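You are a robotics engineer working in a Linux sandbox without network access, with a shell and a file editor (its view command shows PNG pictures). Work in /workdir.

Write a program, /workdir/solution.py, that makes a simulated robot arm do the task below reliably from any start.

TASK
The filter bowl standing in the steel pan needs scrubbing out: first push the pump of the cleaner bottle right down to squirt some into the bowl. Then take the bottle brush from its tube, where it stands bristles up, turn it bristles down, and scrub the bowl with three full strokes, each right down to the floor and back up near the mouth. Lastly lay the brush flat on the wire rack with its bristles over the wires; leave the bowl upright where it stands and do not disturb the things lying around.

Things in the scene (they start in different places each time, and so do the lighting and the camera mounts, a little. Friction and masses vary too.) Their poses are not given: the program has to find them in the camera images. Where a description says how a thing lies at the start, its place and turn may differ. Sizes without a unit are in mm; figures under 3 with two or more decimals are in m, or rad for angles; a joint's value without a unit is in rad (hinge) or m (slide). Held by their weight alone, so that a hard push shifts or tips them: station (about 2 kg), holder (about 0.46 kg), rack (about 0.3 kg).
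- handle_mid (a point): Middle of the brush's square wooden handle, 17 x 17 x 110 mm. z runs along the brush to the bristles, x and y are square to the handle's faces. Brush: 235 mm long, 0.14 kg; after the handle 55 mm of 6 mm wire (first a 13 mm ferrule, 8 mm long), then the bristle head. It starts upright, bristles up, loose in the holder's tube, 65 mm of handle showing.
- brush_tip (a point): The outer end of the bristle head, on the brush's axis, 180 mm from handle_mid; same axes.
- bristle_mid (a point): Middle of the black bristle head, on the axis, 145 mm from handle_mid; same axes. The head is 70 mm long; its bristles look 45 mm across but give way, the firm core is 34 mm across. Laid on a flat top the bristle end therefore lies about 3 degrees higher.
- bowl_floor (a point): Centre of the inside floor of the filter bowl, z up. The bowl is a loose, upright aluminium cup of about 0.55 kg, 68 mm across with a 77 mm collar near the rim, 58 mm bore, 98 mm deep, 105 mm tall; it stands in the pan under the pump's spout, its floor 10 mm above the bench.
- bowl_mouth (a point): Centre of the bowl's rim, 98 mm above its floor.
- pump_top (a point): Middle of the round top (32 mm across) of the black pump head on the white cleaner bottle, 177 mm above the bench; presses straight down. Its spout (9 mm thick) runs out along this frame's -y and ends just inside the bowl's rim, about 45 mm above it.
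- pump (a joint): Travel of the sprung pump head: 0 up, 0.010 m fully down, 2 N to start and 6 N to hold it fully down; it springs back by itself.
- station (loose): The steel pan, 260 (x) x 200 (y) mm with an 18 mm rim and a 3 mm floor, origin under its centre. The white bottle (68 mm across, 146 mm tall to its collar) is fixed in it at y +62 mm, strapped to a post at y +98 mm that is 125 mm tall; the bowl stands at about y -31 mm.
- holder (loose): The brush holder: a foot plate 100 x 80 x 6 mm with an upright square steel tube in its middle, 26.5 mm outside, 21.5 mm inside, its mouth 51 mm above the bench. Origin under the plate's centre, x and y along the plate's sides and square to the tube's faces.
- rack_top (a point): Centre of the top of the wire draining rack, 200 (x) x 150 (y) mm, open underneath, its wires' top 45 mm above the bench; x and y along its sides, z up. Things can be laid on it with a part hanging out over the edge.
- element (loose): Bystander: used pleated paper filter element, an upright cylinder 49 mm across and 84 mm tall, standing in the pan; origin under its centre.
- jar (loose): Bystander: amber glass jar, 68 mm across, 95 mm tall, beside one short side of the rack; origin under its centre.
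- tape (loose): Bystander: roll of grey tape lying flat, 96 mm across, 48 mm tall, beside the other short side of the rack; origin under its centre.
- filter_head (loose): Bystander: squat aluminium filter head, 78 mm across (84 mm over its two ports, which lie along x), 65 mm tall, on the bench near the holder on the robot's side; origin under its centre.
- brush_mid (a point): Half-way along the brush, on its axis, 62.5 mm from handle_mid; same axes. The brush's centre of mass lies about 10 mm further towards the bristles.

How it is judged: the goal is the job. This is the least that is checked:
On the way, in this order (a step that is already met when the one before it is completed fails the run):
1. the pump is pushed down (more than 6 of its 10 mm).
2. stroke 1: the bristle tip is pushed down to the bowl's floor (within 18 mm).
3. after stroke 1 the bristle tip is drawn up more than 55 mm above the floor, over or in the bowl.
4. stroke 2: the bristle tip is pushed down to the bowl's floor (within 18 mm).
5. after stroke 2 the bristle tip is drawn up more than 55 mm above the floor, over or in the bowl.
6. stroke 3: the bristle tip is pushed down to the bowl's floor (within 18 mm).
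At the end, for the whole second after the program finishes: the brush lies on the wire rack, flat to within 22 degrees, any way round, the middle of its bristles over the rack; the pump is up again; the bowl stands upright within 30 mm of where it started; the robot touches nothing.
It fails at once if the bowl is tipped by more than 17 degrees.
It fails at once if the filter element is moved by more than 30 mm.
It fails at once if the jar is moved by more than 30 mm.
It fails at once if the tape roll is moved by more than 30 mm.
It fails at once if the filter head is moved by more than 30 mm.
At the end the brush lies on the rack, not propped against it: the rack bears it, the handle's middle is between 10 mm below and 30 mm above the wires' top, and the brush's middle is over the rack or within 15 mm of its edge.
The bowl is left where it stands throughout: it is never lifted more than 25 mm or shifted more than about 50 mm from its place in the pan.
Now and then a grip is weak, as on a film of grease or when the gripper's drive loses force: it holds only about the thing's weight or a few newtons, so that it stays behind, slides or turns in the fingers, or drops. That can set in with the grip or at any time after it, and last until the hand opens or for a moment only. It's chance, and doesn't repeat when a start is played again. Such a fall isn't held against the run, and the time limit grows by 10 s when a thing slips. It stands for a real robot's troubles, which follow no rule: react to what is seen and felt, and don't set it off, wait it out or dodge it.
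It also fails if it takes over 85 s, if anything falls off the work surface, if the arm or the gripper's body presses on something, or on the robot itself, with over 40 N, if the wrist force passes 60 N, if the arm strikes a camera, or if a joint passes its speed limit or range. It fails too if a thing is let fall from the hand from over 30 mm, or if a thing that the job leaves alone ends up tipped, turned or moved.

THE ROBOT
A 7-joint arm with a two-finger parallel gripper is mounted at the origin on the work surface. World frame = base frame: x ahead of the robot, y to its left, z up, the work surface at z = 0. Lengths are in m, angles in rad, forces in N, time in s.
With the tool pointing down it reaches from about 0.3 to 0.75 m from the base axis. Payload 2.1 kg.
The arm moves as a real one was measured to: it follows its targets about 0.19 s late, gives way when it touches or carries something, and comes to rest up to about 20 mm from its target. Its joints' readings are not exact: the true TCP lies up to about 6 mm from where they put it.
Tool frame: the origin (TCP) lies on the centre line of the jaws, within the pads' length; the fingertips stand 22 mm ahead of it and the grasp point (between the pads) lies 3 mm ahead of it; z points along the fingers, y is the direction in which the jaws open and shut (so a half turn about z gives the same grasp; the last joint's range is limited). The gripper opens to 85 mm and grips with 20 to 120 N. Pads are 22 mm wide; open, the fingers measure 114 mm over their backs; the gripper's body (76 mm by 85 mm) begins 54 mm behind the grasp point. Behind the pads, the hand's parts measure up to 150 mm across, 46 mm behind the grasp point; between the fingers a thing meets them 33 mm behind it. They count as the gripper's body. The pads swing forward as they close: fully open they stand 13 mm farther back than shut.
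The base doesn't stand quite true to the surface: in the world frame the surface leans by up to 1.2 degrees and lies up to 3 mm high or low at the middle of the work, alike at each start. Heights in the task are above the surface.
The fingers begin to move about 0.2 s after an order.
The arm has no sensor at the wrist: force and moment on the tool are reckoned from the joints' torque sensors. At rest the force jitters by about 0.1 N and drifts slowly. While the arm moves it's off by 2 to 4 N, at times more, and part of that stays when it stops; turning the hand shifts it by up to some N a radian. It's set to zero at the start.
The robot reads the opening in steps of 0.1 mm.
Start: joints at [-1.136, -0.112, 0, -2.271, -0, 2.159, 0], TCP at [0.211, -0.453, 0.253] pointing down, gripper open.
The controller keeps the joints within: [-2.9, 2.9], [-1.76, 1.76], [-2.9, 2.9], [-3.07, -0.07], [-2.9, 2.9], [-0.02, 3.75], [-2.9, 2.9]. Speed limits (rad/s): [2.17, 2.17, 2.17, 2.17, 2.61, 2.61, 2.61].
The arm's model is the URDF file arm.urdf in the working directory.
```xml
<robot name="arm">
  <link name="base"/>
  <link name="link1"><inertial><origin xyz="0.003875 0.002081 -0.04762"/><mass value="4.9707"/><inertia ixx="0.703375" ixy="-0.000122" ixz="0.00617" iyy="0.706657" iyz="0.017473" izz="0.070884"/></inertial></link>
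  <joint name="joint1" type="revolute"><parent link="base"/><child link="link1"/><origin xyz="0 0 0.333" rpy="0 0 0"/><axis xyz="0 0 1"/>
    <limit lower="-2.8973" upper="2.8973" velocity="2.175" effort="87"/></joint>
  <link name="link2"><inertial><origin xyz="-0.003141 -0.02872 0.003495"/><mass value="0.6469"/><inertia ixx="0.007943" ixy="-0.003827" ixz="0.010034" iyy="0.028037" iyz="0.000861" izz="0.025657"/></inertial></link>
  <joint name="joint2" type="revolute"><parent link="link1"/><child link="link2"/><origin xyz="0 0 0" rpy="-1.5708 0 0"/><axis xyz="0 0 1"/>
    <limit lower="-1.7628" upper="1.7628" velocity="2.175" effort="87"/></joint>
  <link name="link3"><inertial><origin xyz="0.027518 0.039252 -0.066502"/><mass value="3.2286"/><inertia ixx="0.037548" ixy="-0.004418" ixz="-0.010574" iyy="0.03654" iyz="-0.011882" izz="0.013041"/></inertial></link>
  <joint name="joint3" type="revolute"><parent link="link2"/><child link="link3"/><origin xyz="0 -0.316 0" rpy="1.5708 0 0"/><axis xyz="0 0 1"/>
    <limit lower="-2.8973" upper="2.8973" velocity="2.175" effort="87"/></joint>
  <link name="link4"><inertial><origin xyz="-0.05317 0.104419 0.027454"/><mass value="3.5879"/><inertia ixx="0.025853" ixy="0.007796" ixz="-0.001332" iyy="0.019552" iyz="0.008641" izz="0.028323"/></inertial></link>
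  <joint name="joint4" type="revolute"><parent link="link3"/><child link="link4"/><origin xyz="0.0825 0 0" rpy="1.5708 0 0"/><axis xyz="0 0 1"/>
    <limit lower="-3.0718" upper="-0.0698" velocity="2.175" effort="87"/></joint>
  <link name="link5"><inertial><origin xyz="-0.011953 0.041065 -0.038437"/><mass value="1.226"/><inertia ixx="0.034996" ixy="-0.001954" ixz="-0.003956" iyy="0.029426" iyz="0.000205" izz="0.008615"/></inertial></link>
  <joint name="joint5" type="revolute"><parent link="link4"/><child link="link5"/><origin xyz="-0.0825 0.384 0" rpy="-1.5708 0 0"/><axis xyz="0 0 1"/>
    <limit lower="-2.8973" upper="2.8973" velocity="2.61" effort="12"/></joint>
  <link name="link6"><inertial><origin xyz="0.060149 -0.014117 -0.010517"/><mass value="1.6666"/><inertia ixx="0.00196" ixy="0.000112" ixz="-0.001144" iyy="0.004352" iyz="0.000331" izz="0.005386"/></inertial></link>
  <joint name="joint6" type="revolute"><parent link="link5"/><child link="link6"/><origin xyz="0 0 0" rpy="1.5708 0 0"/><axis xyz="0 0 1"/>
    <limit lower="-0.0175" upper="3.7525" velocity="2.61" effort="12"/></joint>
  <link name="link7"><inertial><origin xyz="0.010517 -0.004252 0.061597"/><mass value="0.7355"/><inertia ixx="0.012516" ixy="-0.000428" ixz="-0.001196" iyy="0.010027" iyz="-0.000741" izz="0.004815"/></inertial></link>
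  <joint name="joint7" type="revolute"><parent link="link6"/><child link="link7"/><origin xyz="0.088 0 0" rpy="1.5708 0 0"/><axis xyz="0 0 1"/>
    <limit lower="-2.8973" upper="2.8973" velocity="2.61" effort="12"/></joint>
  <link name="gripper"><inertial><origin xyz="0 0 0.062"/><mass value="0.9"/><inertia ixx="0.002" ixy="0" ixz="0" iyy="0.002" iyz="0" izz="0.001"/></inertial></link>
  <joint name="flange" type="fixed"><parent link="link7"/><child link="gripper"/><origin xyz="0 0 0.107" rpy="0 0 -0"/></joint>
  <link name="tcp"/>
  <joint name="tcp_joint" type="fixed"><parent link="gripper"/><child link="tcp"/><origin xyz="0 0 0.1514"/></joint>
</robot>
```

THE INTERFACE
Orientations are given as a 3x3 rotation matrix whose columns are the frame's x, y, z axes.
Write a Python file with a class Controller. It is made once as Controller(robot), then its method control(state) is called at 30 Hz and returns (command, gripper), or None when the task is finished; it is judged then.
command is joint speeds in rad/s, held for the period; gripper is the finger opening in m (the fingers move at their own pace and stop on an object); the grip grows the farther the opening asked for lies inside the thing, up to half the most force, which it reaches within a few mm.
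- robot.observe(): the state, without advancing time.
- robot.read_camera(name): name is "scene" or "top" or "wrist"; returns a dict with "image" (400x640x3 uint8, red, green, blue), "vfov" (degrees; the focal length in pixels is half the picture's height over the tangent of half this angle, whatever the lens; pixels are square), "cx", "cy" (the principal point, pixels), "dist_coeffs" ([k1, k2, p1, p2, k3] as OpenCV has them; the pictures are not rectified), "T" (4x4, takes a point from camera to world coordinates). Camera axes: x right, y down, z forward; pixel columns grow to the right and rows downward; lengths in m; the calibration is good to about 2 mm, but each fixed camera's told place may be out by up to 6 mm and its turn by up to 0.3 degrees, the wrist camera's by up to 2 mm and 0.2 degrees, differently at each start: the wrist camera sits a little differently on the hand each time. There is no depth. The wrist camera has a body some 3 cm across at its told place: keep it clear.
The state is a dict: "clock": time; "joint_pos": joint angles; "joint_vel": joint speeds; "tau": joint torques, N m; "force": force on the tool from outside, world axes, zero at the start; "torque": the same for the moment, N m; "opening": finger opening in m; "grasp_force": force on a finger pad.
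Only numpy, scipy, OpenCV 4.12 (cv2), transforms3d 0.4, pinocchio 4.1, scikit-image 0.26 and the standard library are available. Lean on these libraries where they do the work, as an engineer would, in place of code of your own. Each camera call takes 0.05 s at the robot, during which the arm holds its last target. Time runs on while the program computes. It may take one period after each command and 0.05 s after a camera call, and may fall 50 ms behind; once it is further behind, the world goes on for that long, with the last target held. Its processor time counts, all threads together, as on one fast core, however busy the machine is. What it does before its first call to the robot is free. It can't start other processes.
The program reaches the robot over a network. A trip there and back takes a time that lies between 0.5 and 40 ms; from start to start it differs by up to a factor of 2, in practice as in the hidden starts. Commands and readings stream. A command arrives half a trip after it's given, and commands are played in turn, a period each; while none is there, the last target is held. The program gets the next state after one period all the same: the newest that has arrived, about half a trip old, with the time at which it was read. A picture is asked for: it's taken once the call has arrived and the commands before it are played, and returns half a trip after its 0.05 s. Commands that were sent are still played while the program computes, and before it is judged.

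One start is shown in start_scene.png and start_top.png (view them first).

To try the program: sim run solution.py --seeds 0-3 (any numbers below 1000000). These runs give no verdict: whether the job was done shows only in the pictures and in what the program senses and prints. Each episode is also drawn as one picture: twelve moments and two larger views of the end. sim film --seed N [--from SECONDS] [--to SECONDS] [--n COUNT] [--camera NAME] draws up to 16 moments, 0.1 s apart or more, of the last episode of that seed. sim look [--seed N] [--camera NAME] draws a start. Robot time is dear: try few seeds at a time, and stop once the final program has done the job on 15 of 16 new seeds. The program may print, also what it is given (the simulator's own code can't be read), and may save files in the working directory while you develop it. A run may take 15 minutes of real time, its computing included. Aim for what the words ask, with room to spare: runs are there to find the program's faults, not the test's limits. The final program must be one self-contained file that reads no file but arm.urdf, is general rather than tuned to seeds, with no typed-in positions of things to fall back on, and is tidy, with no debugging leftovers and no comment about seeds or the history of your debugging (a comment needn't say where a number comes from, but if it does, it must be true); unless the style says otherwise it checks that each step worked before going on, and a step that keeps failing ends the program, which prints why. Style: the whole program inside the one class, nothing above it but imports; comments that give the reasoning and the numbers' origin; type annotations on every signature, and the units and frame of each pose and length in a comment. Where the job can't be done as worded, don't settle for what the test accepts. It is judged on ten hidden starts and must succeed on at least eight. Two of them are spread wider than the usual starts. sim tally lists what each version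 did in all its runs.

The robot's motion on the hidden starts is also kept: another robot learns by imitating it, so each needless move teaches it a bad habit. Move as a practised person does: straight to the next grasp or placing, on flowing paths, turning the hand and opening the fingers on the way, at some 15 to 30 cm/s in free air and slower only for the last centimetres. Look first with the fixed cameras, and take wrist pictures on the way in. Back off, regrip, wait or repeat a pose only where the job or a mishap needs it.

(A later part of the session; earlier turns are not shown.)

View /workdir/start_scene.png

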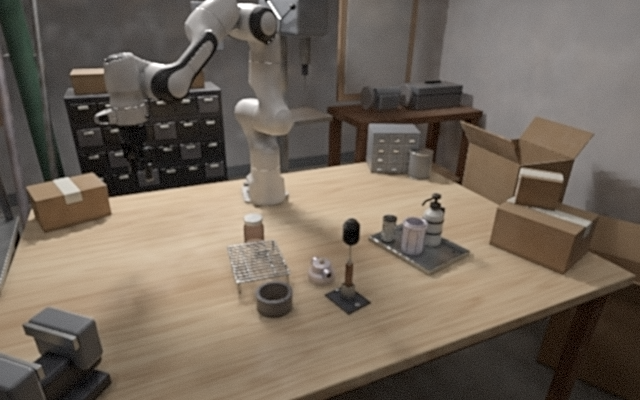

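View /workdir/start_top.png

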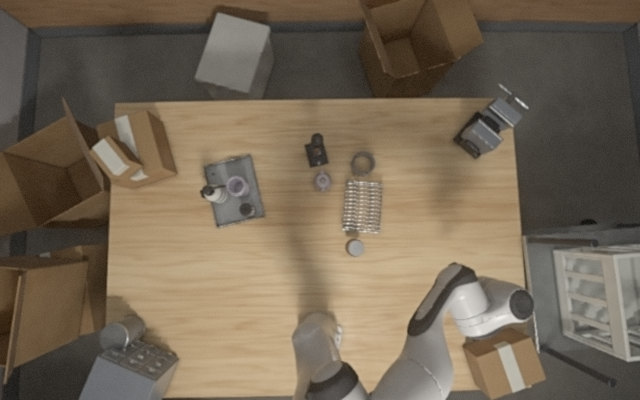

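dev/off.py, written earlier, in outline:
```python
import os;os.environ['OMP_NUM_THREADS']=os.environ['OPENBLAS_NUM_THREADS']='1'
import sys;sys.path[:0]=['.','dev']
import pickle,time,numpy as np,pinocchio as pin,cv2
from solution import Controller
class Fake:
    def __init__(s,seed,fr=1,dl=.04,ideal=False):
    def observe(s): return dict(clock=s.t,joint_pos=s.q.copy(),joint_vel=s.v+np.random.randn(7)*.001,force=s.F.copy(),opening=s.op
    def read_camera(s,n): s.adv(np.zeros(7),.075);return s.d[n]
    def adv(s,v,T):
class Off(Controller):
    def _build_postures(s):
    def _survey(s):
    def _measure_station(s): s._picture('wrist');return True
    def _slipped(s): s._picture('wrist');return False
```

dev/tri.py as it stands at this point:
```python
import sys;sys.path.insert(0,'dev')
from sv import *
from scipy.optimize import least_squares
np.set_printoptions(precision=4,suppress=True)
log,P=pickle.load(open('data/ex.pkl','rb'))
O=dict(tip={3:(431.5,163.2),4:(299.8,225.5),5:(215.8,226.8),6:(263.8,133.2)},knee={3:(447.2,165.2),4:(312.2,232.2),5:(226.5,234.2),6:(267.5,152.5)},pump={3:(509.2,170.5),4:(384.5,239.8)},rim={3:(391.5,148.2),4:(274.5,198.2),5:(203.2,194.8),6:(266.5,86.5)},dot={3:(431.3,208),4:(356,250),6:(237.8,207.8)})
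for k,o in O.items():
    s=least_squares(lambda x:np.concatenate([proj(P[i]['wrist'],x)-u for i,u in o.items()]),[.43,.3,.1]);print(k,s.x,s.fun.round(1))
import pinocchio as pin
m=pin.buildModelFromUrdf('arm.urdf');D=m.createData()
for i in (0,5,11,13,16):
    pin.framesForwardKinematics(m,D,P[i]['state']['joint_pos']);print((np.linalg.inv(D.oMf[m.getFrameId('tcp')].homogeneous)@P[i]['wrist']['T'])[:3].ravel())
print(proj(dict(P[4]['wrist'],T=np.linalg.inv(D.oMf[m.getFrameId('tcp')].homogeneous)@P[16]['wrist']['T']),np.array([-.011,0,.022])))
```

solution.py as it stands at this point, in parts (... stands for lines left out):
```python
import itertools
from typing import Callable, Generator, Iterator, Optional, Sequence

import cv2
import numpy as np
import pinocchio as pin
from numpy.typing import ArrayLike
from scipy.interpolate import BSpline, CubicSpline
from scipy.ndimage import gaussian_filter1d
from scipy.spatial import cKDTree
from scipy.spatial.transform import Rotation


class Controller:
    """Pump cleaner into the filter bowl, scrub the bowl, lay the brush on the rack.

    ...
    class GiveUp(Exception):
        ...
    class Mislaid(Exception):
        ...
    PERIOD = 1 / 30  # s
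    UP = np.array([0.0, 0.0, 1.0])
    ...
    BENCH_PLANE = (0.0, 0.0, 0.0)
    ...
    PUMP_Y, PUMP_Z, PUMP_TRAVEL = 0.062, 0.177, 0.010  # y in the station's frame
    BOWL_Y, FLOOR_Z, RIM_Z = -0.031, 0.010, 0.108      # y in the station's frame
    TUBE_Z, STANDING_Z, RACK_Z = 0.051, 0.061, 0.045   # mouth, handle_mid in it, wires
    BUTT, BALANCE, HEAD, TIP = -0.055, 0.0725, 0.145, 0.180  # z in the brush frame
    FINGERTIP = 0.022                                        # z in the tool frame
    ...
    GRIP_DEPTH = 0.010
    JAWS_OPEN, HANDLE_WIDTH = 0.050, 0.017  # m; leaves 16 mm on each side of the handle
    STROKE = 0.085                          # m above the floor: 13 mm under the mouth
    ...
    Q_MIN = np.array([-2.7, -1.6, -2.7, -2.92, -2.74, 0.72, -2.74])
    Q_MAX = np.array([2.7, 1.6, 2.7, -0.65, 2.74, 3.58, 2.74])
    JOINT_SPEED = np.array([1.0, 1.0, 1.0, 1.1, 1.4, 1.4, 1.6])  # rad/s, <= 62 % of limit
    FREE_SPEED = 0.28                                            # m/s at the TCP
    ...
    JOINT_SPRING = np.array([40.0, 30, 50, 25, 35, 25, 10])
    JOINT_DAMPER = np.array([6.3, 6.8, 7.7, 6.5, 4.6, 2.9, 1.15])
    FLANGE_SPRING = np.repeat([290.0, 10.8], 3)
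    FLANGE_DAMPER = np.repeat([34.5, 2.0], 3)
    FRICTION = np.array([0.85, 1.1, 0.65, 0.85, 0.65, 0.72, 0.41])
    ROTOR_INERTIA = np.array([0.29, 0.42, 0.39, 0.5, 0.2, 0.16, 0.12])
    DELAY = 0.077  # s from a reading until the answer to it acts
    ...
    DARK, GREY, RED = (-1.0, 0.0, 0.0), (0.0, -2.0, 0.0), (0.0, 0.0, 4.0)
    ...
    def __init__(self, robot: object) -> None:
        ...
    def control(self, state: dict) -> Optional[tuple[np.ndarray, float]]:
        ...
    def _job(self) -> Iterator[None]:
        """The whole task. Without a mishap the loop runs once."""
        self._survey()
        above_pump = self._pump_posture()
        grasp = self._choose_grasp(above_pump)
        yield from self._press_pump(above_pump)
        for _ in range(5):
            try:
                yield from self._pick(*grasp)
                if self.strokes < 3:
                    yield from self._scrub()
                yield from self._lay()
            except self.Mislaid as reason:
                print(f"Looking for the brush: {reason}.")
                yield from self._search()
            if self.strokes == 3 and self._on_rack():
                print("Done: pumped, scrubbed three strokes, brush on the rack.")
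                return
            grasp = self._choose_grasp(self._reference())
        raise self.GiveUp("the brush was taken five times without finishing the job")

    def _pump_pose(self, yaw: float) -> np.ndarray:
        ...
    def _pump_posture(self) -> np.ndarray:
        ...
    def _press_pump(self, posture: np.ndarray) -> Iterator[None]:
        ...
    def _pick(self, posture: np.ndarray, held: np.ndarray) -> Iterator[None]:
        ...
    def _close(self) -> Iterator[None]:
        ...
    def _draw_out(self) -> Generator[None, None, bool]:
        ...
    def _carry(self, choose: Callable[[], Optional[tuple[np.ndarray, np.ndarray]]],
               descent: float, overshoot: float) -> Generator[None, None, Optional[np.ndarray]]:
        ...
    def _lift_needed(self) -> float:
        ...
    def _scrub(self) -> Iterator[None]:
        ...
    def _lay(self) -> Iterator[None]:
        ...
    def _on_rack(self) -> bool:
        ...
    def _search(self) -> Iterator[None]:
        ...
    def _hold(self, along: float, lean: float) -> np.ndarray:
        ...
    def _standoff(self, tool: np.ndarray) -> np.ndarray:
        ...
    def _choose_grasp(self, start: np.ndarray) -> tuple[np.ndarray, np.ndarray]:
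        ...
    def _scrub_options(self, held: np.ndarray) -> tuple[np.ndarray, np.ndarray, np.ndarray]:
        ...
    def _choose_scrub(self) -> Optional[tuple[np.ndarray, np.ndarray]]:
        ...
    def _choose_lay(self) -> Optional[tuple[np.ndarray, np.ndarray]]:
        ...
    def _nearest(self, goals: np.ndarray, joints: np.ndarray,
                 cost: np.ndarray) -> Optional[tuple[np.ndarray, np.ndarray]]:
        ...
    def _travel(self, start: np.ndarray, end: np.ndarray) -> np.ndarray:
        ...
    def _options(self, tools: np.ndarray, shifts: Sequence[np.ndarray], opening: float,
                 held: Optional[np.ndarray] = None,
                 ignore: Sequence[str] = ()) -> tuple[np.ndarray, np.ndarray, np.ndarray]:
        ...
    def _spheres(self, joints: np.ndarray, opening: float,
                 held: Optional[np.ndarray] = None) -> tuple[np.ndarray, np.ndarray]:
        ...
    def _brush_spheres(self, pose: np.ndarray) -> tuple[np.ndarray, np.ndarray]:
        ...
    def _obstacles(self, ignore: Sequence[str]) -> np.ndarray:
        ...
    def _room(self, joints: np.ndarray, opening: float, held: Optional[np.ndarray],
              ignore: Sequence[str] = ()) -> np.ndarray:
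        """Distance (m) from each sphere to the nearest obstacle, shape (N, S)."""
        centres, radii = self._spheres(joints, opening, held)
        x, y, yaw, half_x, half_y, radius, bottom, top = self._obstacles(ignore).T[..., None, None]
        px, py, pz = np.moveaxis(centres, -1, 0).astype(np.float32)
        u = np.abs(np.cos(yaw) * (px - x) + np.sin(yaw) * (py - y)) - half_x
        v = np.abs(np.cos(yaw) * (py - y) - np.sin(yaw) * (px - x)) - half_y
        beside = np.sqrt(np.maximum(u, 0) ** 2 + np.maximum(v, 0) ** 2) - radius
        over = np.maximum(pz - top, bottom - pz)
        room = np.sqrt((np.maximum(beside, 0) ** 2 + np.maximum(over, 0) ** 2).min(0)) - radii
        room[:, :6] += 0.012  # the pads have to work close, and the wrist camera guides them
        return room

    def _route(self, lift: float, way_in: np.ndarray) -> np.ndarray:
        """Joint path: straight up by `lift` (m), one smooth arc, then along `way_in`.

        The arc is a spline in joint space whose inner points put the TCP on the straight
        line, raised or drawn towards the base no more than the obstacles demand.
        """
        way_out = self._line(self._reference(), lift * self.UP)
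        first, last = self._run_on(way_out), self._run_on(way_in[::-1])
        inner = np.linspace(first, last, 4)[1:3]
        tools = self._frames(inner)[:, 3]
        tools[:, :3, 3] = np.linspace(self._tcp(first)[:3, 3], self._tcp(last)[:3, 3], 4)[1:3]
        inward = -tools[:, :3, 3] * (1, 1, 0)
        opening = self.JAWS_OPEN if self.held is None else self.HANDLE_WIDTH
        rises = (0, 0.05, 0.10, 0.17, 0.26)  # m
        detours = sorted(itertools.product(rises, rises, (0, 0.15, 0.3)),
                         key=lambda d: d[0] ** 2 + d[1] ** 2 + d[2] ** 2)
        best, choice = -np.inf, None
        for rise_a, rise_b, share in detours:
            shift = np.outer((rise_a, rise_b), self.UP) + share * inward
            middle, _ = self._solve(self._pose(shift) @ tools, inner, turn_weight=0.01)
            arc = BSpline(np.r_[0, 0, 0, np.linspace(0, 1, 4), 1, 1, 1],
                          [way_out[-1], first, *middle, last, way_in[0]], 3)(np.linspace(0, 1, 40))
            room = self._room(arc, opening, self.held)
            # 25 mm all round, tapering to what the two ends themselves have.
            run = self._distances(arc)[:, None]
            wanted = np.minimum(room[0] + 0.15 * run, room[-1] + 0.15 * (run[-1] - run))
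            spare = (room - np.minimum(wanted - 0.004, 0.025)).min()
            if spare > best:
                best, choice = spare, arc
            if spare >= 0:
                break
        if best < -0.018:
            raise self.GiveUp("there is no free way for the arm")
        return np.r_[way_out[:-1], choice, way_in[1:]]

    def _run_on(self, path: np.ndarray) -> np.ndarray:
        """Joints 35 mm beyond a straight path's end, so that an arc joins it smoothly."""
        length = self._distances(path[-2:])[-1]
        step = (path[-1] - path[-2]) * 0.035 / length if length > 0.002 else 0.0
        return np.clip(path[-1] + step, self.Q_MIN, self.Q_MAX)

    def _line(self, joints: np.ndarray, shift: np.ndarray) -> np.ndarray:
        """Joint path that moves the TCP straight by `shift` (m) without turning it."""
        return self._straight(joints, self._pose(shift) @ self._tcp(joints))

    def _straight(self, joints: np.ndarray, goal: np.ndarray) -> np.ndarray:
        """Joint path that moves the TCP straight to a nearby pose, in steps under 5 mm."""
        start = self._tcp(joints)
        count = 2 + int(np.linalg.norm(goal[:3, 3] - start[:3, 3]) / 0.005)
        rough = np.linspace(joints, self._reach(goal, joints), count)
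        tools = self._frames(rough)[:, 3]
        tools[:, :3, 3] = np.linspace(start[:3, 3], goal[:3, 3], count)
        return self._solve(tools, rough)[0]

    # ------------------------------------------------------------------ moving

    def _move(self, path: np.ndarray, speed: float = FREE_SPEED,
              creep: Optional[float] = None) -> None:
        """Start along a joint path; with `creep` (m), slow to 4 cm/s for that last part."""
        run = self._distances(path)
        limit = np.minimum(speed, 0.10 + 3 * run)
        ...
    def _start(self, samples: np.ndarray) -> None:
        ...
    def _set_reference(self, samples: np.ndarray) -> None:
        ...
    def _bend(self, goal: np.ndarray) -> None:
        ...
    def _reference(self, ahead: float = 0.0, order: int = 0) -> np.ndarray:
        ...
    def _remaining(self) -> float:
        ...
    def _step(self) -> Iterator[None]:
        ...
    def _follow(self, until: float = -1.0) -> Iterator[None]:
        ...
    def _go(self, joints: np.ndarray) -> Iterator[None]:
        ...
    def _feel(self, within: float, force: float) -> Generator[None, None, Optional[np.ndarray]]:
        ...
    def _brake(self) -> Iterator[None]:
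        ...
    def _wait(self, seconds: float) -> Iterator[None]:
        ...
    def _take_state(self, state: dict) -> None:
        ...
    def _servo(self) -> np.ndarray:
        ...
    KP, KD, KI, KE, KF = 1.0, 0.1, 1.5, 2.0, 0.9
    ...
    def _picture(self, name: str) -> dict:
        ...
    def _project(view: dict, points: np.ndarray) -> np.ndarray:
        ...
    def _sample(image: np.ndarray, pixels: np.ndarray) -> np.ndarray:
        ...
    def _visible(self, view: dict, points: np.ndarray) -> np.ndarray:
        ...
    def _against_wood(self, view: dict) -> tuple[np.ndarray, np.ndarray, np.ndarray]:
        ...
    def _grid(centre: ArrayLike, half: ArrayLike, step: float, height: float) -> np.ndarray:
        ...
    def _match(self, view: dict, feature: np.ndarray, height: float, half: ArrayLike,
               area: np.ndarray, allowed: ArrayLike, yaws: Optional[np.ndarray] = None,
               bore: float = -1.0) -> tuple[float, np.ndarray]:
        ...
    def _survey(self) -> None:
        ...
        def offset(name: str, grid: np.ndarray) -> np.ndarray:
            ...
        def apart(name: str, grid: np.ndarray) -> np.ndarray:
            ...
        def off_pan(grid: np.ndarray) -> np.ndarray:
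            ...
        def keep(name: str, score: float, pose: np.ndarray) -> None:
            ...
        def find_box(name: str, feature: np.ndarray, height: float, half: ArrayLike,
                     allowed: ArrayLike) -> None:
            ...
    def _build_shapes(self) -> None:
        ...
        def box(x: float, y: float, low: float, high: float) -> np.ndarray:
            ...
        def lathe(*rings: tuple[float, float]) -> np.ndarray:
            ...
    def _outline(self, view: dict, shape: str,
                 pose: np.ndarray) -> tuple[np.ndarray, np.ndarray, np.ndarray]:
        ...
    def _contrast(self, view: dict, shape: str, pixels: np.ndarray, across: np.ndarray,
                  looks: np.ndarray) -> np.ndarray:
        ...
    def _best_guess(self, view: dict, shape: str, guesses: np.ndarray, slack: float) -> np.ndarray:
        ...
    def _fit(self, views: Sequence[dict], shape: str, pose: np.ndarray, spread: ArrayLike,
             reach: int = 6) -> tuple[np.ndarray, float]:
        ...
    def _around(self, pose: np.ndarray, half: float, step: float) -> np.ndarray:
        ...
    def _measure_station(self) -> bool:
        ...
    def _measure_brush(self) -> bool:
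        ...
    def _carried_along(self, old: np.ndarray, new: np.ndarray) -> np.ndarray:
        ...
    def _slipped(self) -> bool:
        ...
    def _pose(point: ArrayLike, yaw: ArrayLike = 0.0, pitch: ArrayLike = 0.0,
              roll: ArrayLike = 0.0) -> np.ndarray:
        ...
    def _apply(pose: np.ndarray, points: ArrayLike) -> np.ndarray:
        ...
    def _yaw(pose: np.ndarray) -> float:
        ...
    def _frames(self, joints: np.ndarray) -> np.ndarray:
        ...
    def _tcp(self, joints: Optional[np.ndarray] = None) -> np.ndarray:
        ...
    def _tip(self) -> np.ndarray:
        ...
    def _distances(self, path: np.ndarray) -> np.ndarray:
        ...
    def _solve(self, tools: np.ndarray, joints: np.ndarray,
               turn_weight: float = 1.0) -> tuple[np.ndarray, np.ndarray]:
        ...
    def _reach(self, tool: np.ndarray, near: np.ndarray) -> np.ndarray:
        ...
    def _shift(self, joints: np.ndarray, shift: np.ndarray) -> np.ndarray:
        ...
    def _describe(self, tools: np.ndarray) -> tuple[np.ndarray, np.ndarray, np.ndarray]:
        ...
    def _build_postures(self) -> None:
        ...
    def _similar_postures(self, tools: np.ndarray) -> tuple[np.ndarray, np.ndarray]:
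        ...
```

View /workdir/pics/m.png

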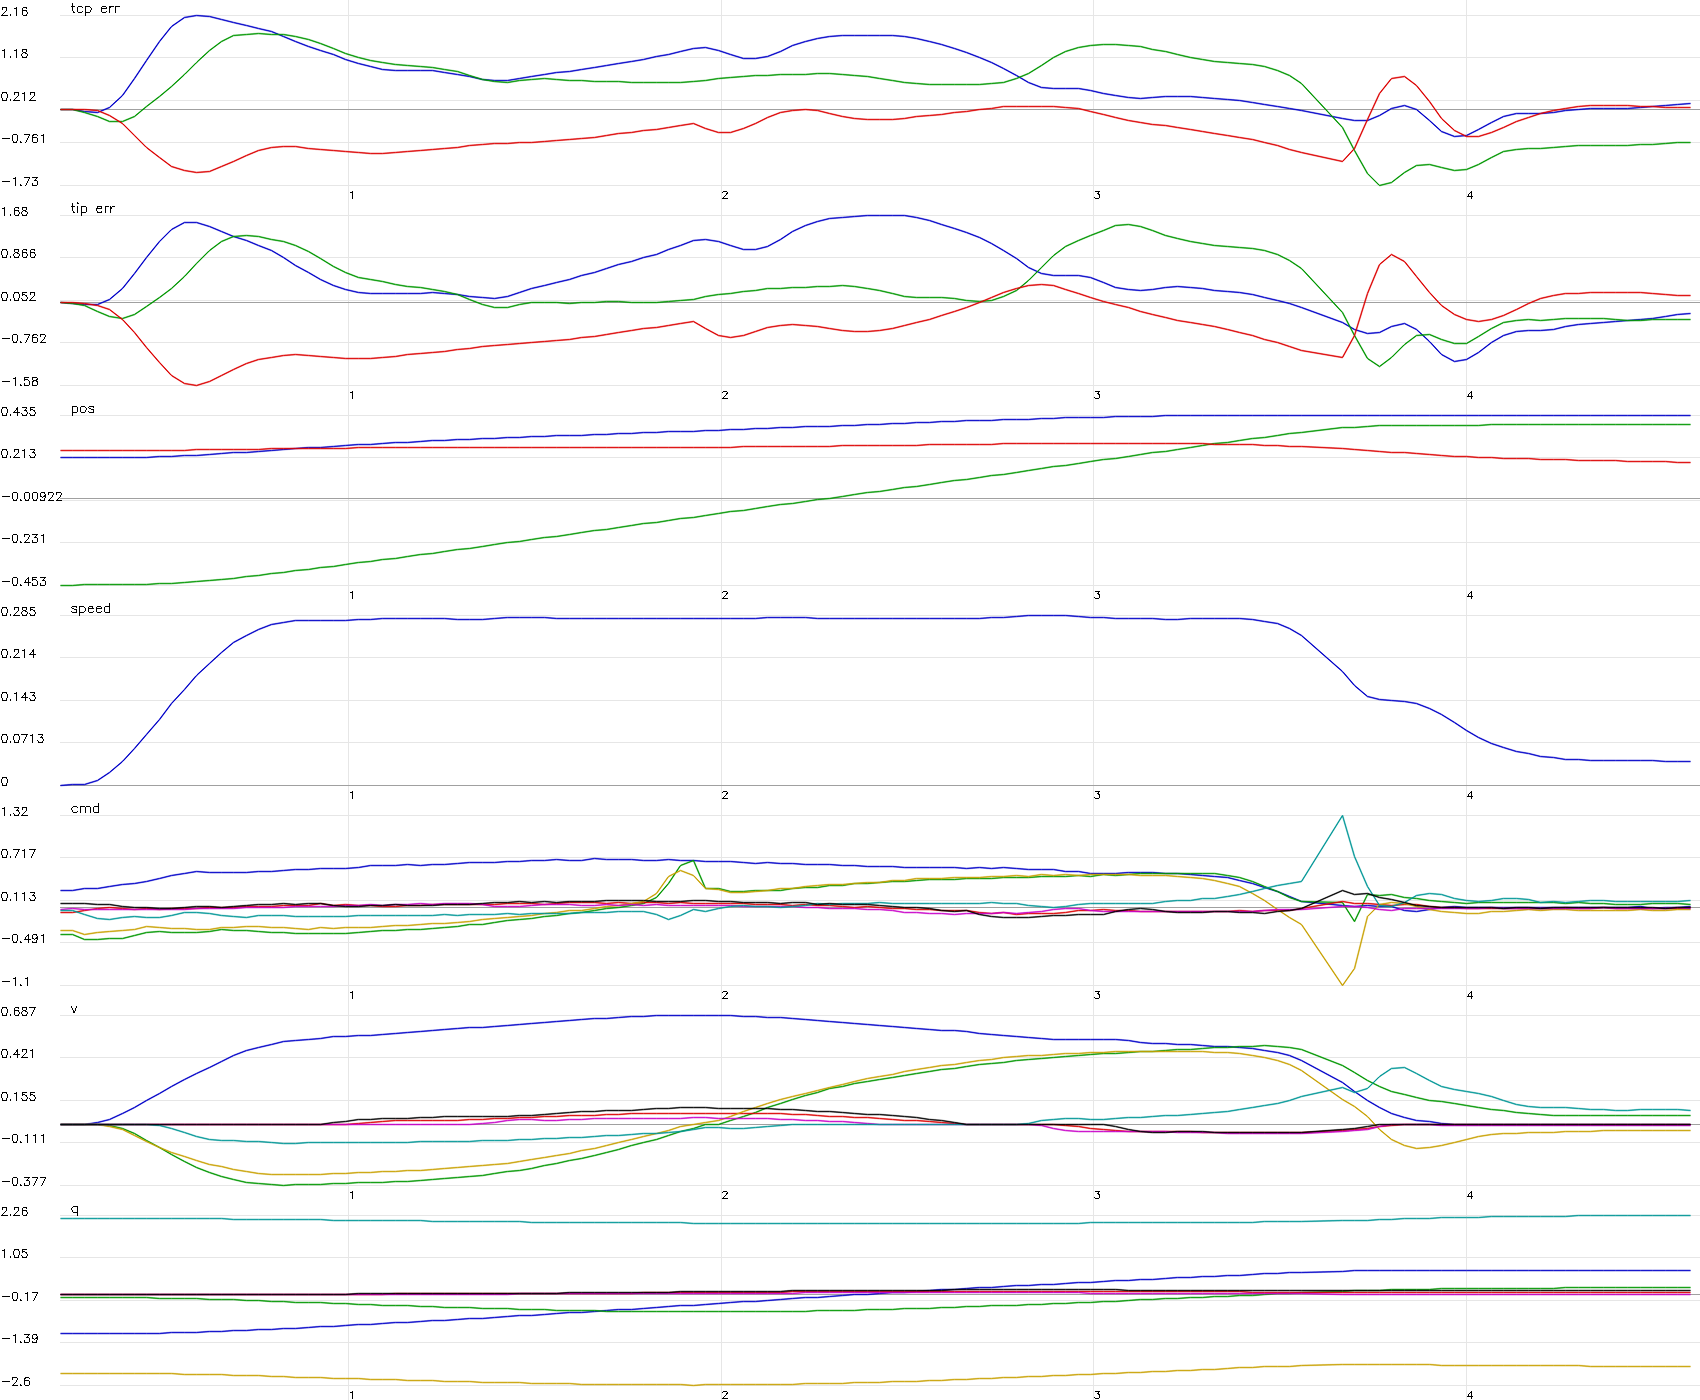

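```bash
cd /workdir; cat > dev/ed.py <<'E'
import re
P='/workdir/solution.py'
def rep(a,b):
    s=open(P).read();assert s.count(a)==1,(s.count(a),a);open(P,'w').write(s.replace(a,b))
def fn(name,new):
    s=open(P).read();m=re.search(r'(    @staticmethod\n)?    def %s\(.*?(?=\n    (def |@|# ---|[A-Z])|\Z)'%name,s,re.S);assert m,name
    open(P,'w').write(s[:m.start()]+(new.strip('\n')+'\n'+s[m.end():] if new else s[m.end()+1:]))
E
python - <<'E'
import sys;sys.path.insert(0,'/workdir/dev')
from ed import *
rep('''        room = np.sqrt((np.maximum(beside, 0) ** 2 + np.maximum(over, 0) ** 2).min(0)) - radii
''','''        outside = np.sqrt(np.maximum(beside, 0) ** 2 + np.maximum(over, 0) ** 2)
        room = (outside + np.minimum(np.maximum(beside, over), 0)).min(0) - radii
''')
fn('_route','''
    def _route(self, lift: float, way_in: np.ndarray) -> np.ndarray:
        """Joint path: straight up by `lift` (m), one smooth arc, then along `way_in`.

        The arc is a B-spline in joint space. Its three inner knots are optimised for a
        short, round way of the TCP, little joint motion and room from the obstacles.
        """
        way_out = self._line(self._reference(), lift * self.UP)
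        ends = np.array([way_out[-1], self._run_on(way_out), self._run_on(way_in[::-1]), way_in[0]])
        basis = BSpline(np.r_[0, 0, 0, np.linspace(0, 1, 5), 1, 1, 1], np.eye(7), 3)
        weights = basis(np.linspace(0, 1, 30))
        opening = self.JAWS_OPEN if self.held is None else self.HANDLE_WIDTH
        # 25 mm of room all round, tapering to what the two ends themselves have.
        first, last = self._room(ends[[0, 3]], opening, self.held)
        taper = np.linspace(0, 0.08, 30)[:, None]
        wanted = np.minimum(np.minimum(first + taper, last + taper[::-1]), 0.025)

        def arc(inner: np.ndarray) -> np.ndarray:
            """The arc's postures for the given inner knots."""
            return weights @ np.r_[ends[:2], inner.reshape(3, 7), ends[2:]]

        def terms(joints: np.ndarray) -> np.ndarray:
            """Per posture: TCP, joints (1 rad counts as 0.15 m) and lack of room, in m."""
            lack = np.maximum(wanted - self._room(joints, opening, self.held), 0)
            return np.c_[self._frames(joints)[:, 3, :3, 3], 0.15 * joints,
                         np.linalg.norm(lack, axis=1)]

        def costs(table: np.ndarray) -> np.ndarray:
            """Residuals for length, bends and lack of room; linear, so it serves slopes too."""
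            parts = (np.diff(table[:, :10], 1, 0), 4 * np.diff(table[:, :10], 2, 0),
                     8 * table[:, 10:])
            return np.concatenate([part.reshape(-1, *table.shape[2:]) for part in parts])

        def slopes(inner: np.ndarray) -> np.ndarray:
            """The residuals' Jacobian, from one difference per joint over the whole arc."""
            joints = arc(inner)
            change = np.stack([terms(joints + step) for step in 1e-3 * np.eye(7)], -1)
            change = (change - terms(joints)[..., None]) / 1e-3
            return costs(np.einsum("ntj,nk->ntkj", change, weights[:, 2:5]).reshape(30, 11, 21))

        # Start from the best of a few ways: straight, raised, or drawn towards the base.
        inner = np.linspace(ends[1], ends[2], 5)[1:4]
        tools = self._frames(inner)[:, 3]
        tools[:, :3, 3] = np.linspace(*self._frames(ends[1:3])[:, 3, :3, 3], 5)[1:4]
        shifts = [rise * self.UP - share * tools[:, :3, 3] * (1, 1, 0)
                  for rise in (0, 0.1, 0.22) for share in (0, 0.25)]
        starts = [self._solve(self._pose(shift) @ tools, inner, turn_weight=0.01)[0].ravel()
                  for shift in shifts]
        for start in sorted(starts, key=lambda x: np.linalg.norm(costs(terms(arc(x))))):
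            best = least_squares(lambda x: costs(terms(arc(x))), start, slopes,
                                 ftol=0.02, max_nfev=15).x
            path = basis(np.linspace(0, 1, 100)) @ np.r_[ends[:2], best.reshape(3, 7), ends[2:]]
            if terms(np.clip(arc(best), self.Q_MIN, self.Q_MAX))[:, 10].max() < 0.010:
                return np.r_[way_out[:-1], np.clip(path, self.Q_MIN, self.Q_MAX), way_in[1:]]
        raise self.GiveUp("there is no free way for the arm")
''')
rep('from scipy.spatial import cK','from scipy.optimize import least_squares\nfrom scipy.spatial import cK')
E
cat > dev/plan.py <<'E'
from off import *
from multiprocessing import Pool
import io,contextlib
def layout(k,wide):
    g=np.random.default_rng(k);U=lambda a,b:(a+b)/2+(b-a)/2*wide*g.uniform(-1,1);P=C._pose
    def pts(T,h): return C._apply(T,C._grid((0,0),h,.01,0).reshape(-1,3))
    while 1:
        sd=g.choice([-1,1]);o=dict(station=P((U(.37,.62),sd*U(.16,.4),0),U(-.47,.47)),holder=P((U(.5,.72),U(-.15,.15),0),U(-.62,.5)),rack=P((U(.4,.62),-sd*U(.2,.39),0),U(-.42,.42)));e=g.choice([-1,1])
        o.update(bowl=o['station']@P((U(-.004,.004),-.031+U(-.003,.003),0)),element=o['station']@P((U(-.095,-.078),U(-.06,-.02),0)),filter_head=o['holder']@P((U(-.15,-.115),U(-.015,.015),0)),jar=o['rack']@P((e*U(.152,.178),U(-.05,.05),0)),tape=o['rack']@P((-e*U(.156,.175),U(-.045,.045),0)))
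        H=dict(station=(.13,.1),holder=(.05,.04),rack=(.1,.075),filter_head=(.03,.03),jar=(.03,.03),tape=(.04,.04));grp=dict(station=0,holder=1,filter_head=1,rack=2,jar=2,tape=2)
        from scipy.spatial.distance import cdist
        if all(cdist(pts(o[a],H[a]),pts(o[b],H[b])).min()>.025 for a in H for b in H if grp[a]<grp[b]): return o
class T(Off):
    def _route(s,l,w):
        t=time.process_time();p=super()._route(l,w);t=time.process_time()-t;r=s._room(p[:-len(w)][20:],.05 if s.held is None else .017,s.held)
        print(f'[{s._distances(p)[-1]:.2f}m {t:.2f}s r{r[:,:34].min()*1e3:.0f}/{r.min()*1e3:.0f}]',end='');return p
    def _choose_grasp(s,q):
        t=time.process_time();q,h=super()._choose_grasp(q);T=s._tcp(q)
        print(f' G {time.process_time()-t:.2f}s az{np.degrees(np.arctan2(T[1,2],T[0,2])):.0f} lean{np.degrees(np.arcsin(h[2,2])):.0f} r{s._room(q[None],.05,None,("brush",)).min()*1e3:.0f}',q.round(1),end='');return q,h
    def _choose_scrub(s):
        o=super()._choose_scrub()
        if o: T=np.linalg.inv(s.things['station'])@s._tcp(o[1]);print(f' S az{np.degrees(np.arctan2(T[1,2],T[0,2])):.0f} r{s._room(o[1][None],.017,None).min()*1e3:.0f}',o[1].round(1),end='')
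        else: print(' NOSCRUB',end='')
        return o
def one(k):
    f=io.StringIO()
    with contextlib.redirect_stdout(f):
        r=Fake(k if k<24 else 0,ideal=True);c=T(r)
        if k>=24:c.layout=layout(k,1 if k<1000 else 1.3)
        run(c,r)
    return f'{k} {c.things["station"][:2,3]} {r.t:.1f}s'+f.getvalue().replace('\n',' ').replace(': pumped, scrubbed three strokes, brush on the rack.','')
if __name__=='__main__':
    with Pool(4) as p:
        for l in p.imap(one,range(int(sys.argv[1]),int(sys.argv[2]))): print(l)
E
time python dev/plan.py 0 24; python dev/off.py 0
```

View /workdir/pics/m.png

```text
0 [0.43 0.32] 4.6s G 0.06s az114 lean-13 r16 [-0.5  1.2  0.4 -1.   0.6  1.3  0.8][0.96m 0.05s r61/61]Stopped: there is no free way for the arm. 
1 [ 0.43 -0.17] 18.6s G 0.10s az88 lean-3 r26 [-0.5  0.9  0.3 -1.7  1.2  1.7  0.6][0.48m 0.05s r61/61][0.40m 0.06s r38/38] S az75 r22 [-1.   1.1  0.4 -1.2  0.6  1.  -2.4][0.63m 0.06s r82/4][0.83m 0.07s r52/-6]Done 
2 [0.5  0.29] 20.4s G 0.07s az83 lean-13 r33 [-0.4  1.1  0.1 -1.3  1.2  1.6  0.8][0.95m 0.05s r61/61][0.57m 0.10s r24/24] S az60 r15 [-1.   1.   0.9 -2.6  2.1  1.9  2.6][0.57m 0.04s r73/5][0.80m 0.05s r51/-6]Done 
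3 [ 0.56 -0.28] 19.3s G 0.08s az103 lean-8 r24 [-0.6  1.4  0.6 -0.9  0.6  1.4  1. ][0.50m 0.04s r61/61][0.40m 0.07s r20/20] S az60 r18 [-1.2  1.4  0.5 -0.9  0.9  1.2 -2.2][0.64m 0.06s r48/4][0.83m 0.09s r51/-6]Done 
4 [0.44 0.36] 20.7s G 0.09s az85 lean-8 r42 [-0.3  0.7 -0.  -2.   1.3  1.6  0.4][0.99m 0.04s r61/61][0.61m 0.07s r23/23] S az135 r18 [-0.3  1.   0.6 -1.7  0.8  1.5 -2.5][0.52m 0.05s r86/4][0.79m 0.05s r51/-6]Done 
5 [ 0.47 -0.26] 18.7s G 0.10s az90 lean-8 r29 [-0.4  1.2  0.1 -1.1  1.2  1.4  0.8][0.47m 0.04s r61/61][0.38m 0.04s r40/40] S az90 r18 [-1.1  1.1  0.1 -1.3  1.   1.  -2.5][0.63m 0.07s r55/4][0.78m 0.08s r51/-6]Done 
6 [0.6  0.32] 20.8s G 0.10s az61 lean-3 r22 [-0.6  0.6  0.2 -2.3  1.6  1.8  0.2][1.01m 0.04s r25/25][0.61m 0.09s r24/24] S az90 r22 [-0.3  0.9  0.4 -1.7  1.3  1.7 -2.5][0.49m 0.04s r97/4][0.80m 0.05s r52/-6]Done 
7 [ 0.55 -0.33] 19.1s G 0.10s az-106 lean-3 r26 [ 0.2  0.9  0.2 -1.6 -1.1  1.2 -0.5][0.50m 0.05s r61/61][0.50m 0.12s r24/24] S az75 r22 [-1.3  1.2  0.5 -1.2  0.9  1.4 -2.3][0.57m 0.06s r73/4][0.97m 0.07s r52/-6]Done 
8 [0.5  0.35] 20.8s G 0.10s az87 lean-3 r26 [-0.4  0.7  0.1 -2.1  1.3  1.6  0.4][0.99m 0.05s r37/37][0.61m 0.12s r24/24] S az90 r22 [-0.3  0.8  0.5 -1.9  1.2  1.7 -2.6][0.47m 0.05s r97/4][0.82m 0.06s r52/-6]Done 
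9 [ 0.6  -0.33] 18.6s G 0.09s az55 lean-3 r26 [-0.7  0.6  0.1 -2.2  1.6  1.7  0.3][0.51m 0.05s r61/61][0.35m 0.05s r36/36] S az45 r19 [-0.9  1.3 -0.  -0.9  1.4  1.2 -2.2][0.62m 0.07s r28/4][0.88m 0.07s r52/-6]Done 
10 [0.57 0.2 ] 20.0s G 0.08s az82 lean-13 r26 [-0.5  0.7  0.  -1.9  1.2  1.6  0.5][0.90m 0.05s r39/39][0.56m 0.12s r23/23] S az120 r15 [-0.4  1.   0.3 -1.6  1.2  1.3 -2.5][0.44m 0.04s r73/4][0.71m 0.05s r51/-6]Done 
11 [0.44 0.25] 19.6s G 0.11s az-107 lean-3 r26 [ 0.1  0.9  0.1 -1.6 -1.2  1.3 -0.5][0.89m 0.06s r61/61][0.53m 0.05s r27/27] S az120 r21 [-1.   1.   0.9 -2.2  0.7  1.9 -2.5][0.60m 0.05s r78/4][0.73m 0.05s r52/-6]Done 
12 [ 0.42 -0.2 ] 18.4s G 0.10s az68 lean-3 r23 [-0.8  0.9  0.4 -1.7  1.2  1.8  0.6][0.47m 0.05s r61/61][0.35m 0.04s r26/26] S az90 r22 [-1.3  1.   0.5 -1.5  0.6  1.2 -2.5][0.57m 0.07s r60/4][0.79m 0.08s r52/-6]Done 
13 [ 0.51 -0.16] 19.1s G 0.08s az-44 lean-13 r21 [ 0.2  0.6  0.  -2.  -2.   2.  -0.5][0.55m 0.05s r61/61][0.34m 0.05s r40/40] S az75 r15 [-1.4  1.2  0.7 -1.6  0.7  1.4 -2.3][0.52m 0.06s r73/4][0.81m 0.07s r51/-6]Done 
14 [ 0.5  -0.36] 19.1s G 0.11s az-93 lean-3 r26 [ 0.2  1.2  0.2 -1.2 -1.4  1.3 -0.7][0.43m 0.04s r61/61][0.51m 0.07s r23/23] S az60 r21 [-1.3  1.3  0.4 -1.   0.9  1.2 -2.2][0.63m 0.07s r93/4][0.98m 0.07s r52/-6]Done 
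15 [0.51 0.39] 22.1s G 0.11s az93 lean-8 r42 [-0.4  0.9 -0.1 -1.5  1.2  1.4  0.6][1.05m 0.05s r61/61][0.79m 0.07s r23/23] S az135 r18 [ 0.1  1.1  0.2 -1.3  1.2  1.2 -2.4][0.61m 0.05s r86/4][0.94m 0.04s r51/-6]Done 
16 [ 0.4  -0.19] 18.4s G 0.10s az66 lean-3 r23 [-0.8  0.9  0.4 -1.7  1.2  1.8  0.6][0.47m 0.04s r61/61][0.36m 0.04s r40/40] S az90 r22 [-1.4  0.9  0.5 -1.7  0.6  1.2 -2.5][0.56m 0.05s r69/4][0.76m 0.08s r52/-6]Done 
17 [0.54 0.29] 20.2s G 0.09s az46 lean-8 r31 [-0.6  0.6  0.2 -2.3  1.8  1.9  0.3][0.96m 0.04s r61/61][0.57m 0.07s r25/25] S az120 r18 [-0.2  1.   0.3 -1.5  1.1  1.3 -2.4][0.52m 0.04s r86/4][0.74m 0.05s r51/-6]Done 
18 [0.37 0.31] 20.4s G 0.10s az69 lean-8 r42 [-0.4  0.7  0.1 -2.   1.5  1.8  0.5][0.93m 0.04s r61/61][0.56m 0.08s r24/24] S az75 r18 [-1.2  1.   1.  -2.8  1.8  2.2  2.7][0.57m 0.05s r50/4][0.82m 0.06s r50/-6]Done 
19 [ 0.51 -0.23] 19.1s G 0.08s az-75 lean-13 r14 [ 0.5  0.8  0.2 -1.8 -1.2  1.4 -0.5][0.52m 0.04s r61/61][0.60m 0.06s r24/24] S az90 r15 [-1.2  1.   0.3 -1.6  1.1  1.3 -2.5][0.65m 0.05s r73/4][0.80m 0.06s r51/-6]Done 
20 [ 0.62 -0.34] 18.8s G 0.09s az73 lean-3 r26 [-1.2  0.9  0.7 -2.1  1.   2.   0.5][0.54m 0.04s r61/61][0.39m 0.04s r38/38] S az45 r19 [-1.4  1.3  0.8 -1.3  0.8  1.8 -2.2][0.66m 0.09s r58/4][0.93m 0.09s r52/-6]Done 
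21 [0.52 0.35] 21.2s G 0.11s az-74 lean-8 r42 [ 0.8  0.8 -0.7 -2.1 -1.3  2.1 -0.4][1.01m 0.04s r61/61][0.61m 0.05s r39/39] S az45 r17 [ 1.9  1.1 -1.  -2.5 -2.5  1.9 -2.4][0.69m 0.05s r86/5][0.85m 0.05s r51/-6]Done 
22 [ 0.44 -0.3 ] 18.9s G 0.09s az84 lean-3 r24 [-0.6  1.2  0.1 -1.1  1.1  1.3  0.8][0.42m 0.05s r61/61][0.35m 0.05s r36/36] S az90 r22 [-1.1  1.2  0.1 -1.   0.9  0.9 -2.4][0.57m 0.07s r69/4][0.89m 0.07s r52/-6]Done 
23 [0.58 0.33] 20.5s G 0.10s az58 lean-8 r40 [-0.2  0.6 -0.2 -2.2  1.8  1.7  0.4][1.02m 0.05s r59/59][0.60m 0.08s r24/24] S az135 r18 [ 0.1  1.1 -0.1 -1.2  1.4  1.1 -2.4][0.52m 0.04s r86/4][0.75m 0.04s r51/-6]Done 
Done: pumped, scrubbed three strokes, brush on the rack.

real	0m6.548s
user	0m20.601s
sys	0m0.860s
```

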